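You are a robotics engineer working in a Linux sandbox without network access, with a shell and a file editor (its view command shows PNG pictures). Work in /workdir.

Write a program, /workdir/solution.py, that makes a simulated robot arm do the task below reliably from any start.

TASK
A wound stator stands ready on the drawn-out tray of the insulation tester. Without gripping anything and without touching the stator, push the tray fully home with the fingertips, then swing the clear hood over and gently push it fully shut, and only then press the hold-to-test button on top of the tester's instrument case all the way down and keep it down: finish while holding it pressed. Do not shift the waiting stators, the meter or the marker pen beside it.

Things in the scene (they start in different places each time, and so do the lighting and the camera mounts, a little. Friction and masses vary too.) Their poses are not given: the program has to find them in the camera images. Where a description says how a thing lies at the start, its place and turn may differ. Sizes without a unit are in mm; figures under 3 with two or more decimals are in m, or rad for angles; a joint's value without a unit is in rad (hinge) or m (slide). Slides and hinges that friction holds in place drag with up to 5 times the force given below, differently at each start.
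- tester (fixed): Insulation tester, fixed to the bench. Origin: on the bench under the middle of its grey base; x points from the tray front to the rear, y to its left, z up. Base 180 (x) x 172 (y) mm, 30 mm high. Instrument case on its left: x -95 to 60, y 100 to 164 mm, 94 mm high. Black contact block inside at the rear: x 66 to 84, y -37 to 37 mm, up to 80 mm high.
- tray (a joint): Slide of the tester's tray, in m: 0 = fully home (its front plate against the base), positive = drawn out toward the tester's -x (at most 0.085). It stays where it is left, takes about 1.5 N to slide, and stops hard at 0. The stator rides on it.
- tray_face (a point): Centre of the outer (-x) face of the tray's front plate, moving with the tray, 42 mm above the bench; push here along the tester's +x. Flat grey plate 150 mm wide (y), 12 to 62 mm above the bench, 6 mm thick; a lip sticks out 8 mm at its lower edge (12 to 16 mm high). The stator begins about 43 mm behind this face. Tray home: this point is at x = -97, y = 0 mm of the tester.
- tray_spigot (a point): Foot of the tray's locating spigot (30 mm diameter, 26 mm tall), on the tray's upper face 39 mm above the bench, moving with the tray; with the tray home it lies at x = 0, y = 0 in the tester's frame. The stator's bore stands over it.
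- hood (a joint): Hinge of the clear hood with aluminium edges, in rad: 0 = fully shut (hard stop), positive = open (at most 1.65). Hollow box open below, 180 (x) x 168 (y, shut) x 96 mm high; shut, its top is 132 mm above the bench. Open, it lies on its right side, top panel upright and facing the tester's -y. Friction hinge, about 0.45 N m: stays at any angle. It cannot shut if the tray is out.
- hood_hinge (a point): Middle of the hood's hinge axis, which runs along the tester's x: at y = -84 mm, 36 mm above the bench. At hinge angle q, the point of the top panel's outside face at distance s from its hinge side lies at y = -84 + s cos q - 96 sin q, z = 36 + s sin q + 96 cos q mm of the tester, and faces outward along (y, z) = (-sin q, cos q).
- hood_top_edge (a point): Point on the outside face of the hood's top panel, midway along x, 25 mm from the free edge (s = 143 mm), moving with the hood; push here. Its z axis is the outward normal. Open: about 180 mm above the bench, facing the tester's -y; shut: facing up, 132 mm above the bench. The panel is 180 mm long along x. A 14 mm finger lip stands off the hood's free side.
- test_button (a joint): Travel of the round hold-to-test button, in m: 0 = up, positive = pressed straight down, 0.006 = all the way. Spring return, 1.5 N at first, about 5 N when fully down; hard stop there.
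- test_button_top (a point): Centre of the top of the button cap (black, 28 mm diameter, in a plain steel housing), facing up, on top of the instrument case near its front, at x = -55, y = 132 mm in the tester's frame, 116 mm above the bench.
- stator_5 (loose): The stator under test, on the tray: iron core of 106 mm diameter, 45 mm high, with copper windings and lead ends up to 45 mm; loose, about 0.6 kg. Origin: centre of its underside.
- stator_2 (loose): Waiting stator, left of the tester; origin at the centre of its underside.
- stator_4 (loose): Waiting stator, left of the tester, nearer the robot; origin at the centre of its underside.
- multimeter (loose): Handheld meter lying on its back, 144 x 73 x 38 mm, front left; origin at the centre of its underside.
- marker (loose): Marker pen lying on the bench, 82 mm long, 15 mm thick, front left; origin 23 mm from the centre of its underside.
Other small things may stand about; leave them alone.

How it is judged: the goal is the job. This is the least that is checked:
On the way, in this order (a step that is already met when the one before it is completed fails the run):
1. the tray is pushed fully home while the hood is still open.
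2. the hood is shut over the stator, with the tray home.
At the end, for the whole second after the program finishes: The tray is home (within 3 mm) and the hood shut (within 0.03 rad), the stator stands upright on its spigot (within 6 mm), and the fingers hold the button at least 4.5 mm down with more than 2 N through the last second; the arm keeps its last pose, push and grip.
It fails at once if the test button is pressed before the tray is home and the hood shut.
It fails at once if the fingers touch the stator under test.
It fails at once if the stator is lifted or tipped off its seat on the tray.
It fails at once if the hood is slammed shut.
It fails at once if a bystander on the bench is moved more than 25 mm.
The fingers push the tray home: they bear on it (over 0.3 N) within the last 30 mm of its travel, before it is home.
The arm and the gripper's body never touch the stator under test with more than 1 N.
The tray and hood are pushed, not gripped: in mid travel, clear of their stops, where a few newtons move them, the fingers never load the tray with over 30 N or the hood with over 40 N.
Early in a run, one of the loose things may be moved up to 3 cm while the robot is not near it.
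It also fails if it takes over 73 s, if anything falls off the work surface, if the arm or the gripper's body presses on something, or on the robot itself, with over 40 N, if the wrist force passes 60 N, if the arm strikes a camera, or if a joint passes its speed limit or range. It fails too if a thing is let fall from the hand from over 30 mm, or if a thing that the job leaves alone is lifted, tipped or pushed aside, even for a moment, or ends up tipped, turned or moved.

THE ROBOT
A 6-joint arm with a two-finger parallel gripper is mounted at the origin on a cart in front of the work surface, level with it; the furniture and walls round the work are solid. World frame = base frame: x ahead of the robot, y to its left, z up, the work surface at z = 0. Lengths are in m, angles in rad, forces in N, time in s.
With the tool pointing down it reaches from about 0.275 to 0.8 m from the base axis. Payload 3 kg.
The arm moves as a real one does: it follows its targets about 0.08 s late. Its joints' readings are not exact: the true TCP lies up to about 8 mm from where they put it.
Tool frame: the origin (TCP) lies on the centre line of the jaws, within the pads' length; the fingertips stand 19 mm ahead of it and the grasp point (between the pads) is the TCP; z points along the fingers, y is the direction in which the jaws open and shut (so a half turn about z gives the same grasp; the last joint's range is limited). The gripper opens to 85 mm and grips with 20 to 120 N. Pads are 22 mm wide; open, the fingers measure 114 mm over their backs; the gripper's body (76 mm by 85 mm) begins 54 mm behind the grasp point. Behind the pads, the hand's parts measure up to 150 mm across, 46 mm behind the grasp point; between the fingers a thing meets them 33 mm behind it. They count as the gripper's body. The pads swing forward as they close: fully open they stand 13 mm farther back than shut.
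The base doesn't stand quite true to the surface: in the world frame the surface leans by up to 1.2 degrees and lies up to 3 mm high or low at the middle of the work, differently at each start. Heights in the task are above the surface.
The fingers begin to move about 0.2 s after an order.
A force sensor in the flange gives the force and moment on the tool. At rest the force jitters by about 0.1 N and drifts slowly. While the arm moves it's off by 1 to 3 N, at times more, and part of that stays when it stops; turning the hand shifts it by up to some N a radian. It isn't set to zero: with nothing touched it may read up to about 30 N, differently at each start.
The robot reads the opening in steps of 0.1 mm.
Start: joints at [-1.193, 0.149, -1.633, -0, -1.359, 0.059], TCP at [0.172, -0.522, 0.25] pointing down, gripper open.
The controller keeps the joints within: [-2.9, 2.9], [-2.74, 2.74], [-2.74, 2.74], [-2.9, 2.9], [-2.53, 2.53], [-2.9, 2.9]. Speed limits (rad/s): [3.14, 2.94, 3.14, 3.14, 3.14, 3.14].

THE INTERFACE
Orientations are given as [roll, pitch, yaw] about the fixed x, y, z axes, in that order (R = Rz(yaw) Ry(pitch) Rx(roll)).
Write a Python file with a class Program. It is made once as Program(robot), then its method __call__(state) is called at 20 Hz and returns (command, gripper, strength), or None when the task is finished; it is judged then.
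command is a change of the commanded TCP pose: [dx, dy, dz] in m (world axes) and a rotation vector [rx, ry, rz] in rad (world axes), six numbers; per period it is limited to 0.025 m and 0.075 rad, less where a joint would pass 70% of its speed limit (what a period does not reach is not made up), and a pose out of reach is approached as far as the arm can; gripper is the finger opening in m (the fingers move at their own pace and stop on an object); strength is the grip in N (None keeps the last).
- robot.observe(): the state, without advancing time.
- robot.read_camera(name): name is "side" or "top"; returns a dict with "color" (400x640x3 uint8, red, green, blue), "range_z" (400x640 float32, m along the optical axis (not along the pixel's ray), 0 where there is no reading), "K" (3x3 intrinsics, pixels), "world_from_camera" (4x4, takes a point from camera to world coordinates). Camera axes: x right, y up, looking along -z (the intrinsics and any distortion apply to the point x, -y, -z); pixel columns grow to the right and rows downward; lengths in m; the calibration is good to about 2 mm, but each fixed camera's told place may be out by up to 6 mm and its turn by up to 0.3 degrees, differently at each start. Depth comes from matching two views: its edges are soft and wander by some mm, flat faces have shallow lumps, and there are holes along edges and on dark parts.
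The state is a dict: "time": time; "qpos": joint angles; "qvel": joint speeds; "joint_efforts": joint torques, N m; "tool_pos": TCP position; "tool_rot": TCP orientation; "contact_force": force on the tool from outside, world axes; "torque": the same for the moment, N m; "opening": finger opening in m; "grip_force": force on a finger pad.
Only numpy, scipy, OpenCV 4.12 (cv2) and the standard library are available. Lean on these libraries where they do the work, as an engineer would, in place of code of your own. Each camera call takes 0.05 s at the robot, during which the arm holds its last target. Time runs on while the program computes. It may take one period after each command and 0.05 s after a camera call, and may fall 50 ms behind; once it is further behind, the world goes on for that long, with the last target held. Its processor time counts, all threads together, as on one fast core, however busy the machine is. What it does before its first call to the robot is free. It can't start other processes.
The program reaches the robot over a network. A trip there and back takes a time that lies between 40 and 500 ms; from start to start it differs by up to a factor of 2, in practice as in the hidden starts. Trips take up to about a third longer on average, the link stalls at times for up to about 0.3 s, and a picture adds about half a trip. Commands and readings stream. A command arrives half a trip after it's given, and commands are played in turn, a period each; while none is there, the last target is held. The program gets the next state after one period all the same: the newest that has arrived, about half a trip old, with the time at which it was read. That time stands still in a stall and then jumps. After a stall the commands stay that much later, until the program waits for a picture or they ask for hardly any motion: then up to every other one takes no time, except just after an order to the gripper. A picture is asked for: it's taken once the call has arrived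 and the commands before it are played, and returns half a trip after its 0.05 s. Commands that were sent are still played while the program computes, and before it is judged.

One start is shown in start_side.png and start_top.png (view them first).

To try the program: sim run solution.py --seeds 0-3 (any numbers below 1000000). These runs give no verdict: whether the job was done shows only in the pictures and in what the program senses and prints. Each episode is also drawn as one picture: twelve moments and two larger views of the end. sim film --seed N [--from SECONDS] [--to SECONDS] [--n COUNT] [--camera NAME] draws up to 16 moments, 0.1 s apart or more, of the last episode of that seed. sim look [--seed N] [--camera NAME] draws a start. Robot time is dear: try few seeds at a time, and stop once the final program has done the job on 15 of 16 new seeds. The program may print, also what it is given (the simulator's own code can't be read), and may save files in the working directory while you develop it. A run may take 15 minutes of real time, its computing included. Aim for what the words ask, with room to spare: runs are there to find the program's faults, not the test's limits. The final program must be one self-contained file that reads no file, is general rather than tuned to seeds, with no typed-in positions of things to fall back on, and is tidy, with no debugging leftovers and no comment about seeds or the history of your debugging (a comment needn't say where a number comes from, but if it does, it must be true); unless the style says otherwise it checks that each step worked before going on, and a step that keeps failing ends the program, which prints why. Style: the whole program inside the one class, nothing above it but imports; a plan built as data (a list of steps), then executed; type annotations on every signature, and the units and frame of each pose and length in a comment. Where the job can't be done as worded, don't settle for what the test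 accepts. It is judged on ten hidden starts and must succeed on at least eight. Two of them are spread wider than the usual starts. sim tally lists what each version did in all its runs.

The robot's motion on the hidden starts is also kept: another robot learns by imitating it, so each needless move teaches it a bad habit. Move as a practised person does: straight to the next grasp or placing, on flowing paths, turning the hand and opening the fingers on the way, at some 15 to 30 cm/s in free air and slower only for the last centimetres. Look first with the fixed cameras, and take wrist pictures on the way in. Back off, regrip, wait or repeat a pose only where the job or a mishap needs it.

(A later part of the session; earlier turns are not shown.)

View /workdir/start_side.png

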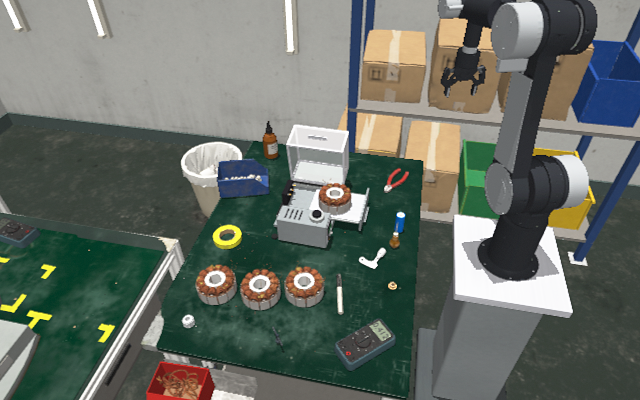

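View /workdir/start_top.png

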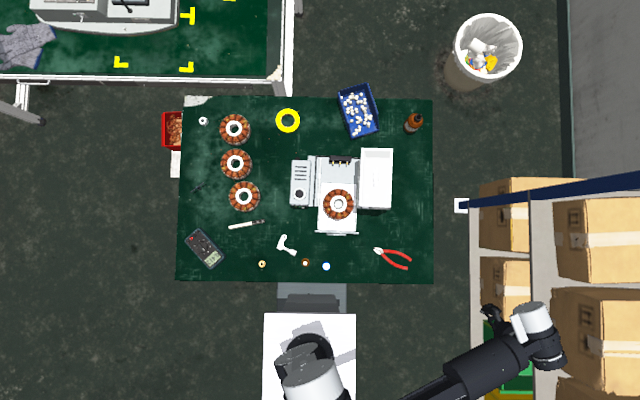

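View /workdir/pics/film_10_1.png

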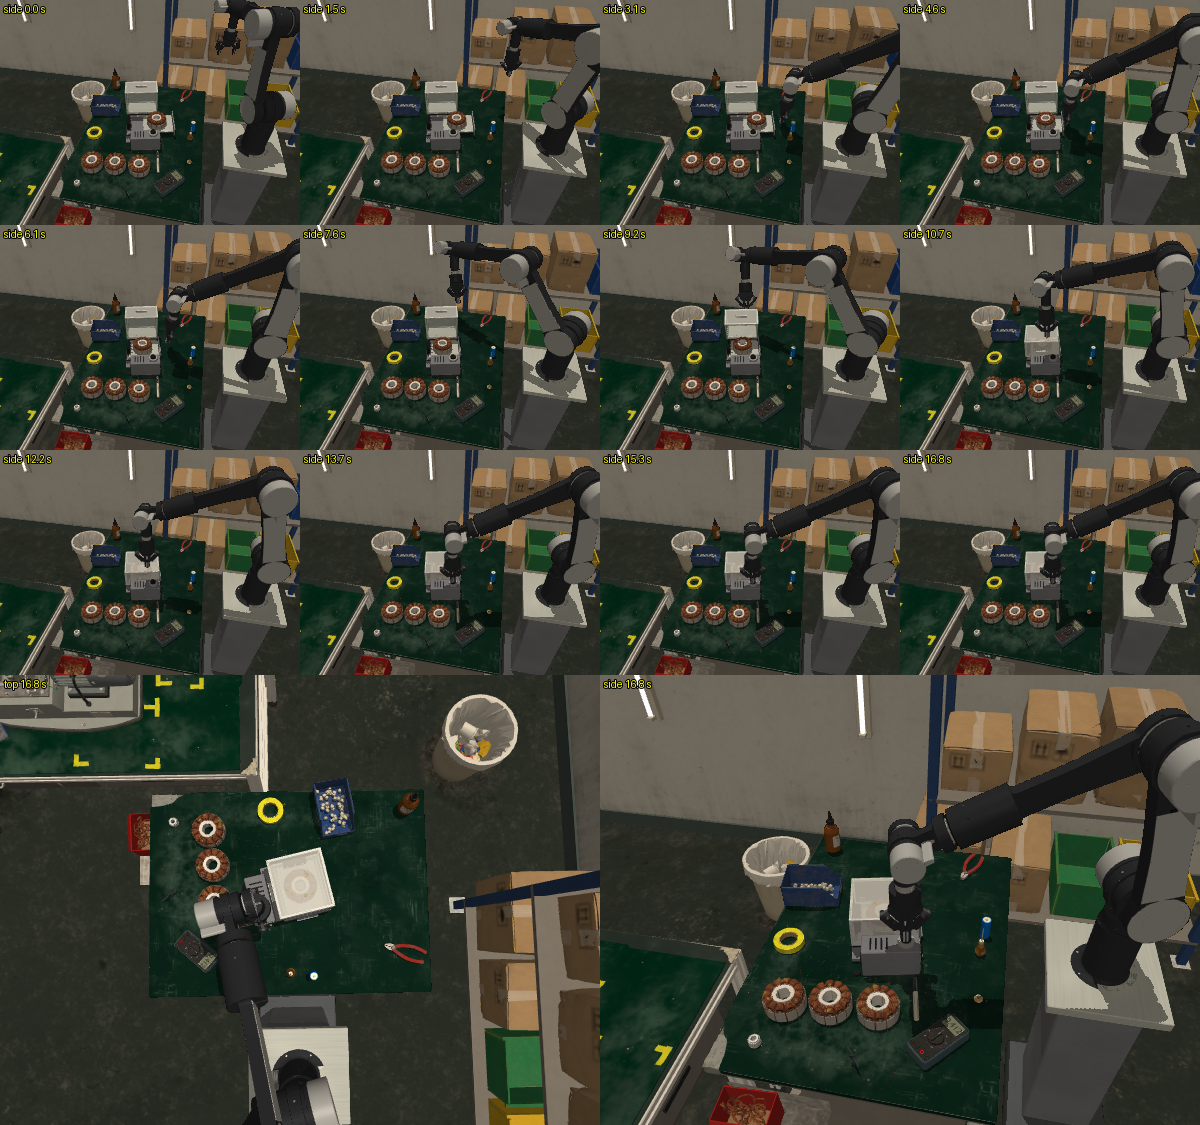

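```bash
cd /workdir; cat > kin.py <<'E'
import pickle,numpy as np,glob
from scipy.optimize import least_squares
from scipy.spatial.transform import Rotation as Ro
np.set_printoptions(precision=4,suppress=True,linewidth=190)
def fk(q,p):
    q=np.atleast_2d(q);E=lambda a,v:Ro.from_rotvec(np.outer(v,np.eye(3)['xyz'.index(a)]))
    R1=E('z',q[:,0]);R2=R1*E('y',q[:,1]);R3=R2*E('y',-q[:,2]);R4=R3*E('z',SG[0]*q[:,3]);R5=R4*E('y',-q[:,4]);R6=R5*E('z',SG[1]*q[:,5]+np.pi)
    P=R1.apply([p[0],p[1],p[2]])+R2.apply([0,0,p[3]])+R3.apply([p[4],0,p[5]])+R4.apply([0,p[6],0])+R5.apply([p[7],0,p[8]])
    return P,R6
SG=(1,1)
if __name__=='__main__':
  L=pickle.load(open(sorted(glob.glob('logs/*'))[0],'rb'))['log']
  Q=np.array([s['qpos'] for s,_,_ in L]);P=np.array([s['tool_pos'] for s,_,_ in L]);R=Ro.from_euler('xyz',[s['tool_rot'] for s,_,_ in L])
  for SG in((1,1),(1,-1),(-1,1),(-1,-1)):
    r=least_squares(lambda p:(fk(Q,p)[0]-P).ravel(),[0,0,.2,.4,0,.4,0,0,.3]);print(SG,r.x,abs(r.fun).max(),(fk(Q,r.x)[1].inv()*R).magnitude().max())
E
python3 kin.py
```

```text
(1, 1) [ 0.      0.0181  0.283   0.3768  0.      0.5043 -0.0504  0.      0.2996] 5.218930843042813e-11 2.458405618837244e-10
(1, -1) [ 0.      0.0181  0.283   0.3768  0.      0.5043 -0.0504  0.      0.2996] 5.218930843042813e-11 3.136080602574105
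(-1, 1) [-0.0409  0.0804 -0.3063  0.1624 -0.2462  0.3994 -0.1061 -0.0585 -0.2289] 0.062313404786987214 1.004171379380729
(-1, -1) [-0.0409  0.0804 -0.3063  0.1624 -0.2462  0.3994 -0.1061 -0.0585 -0.2289] 0.062313404786987214 3.125817894843366
```

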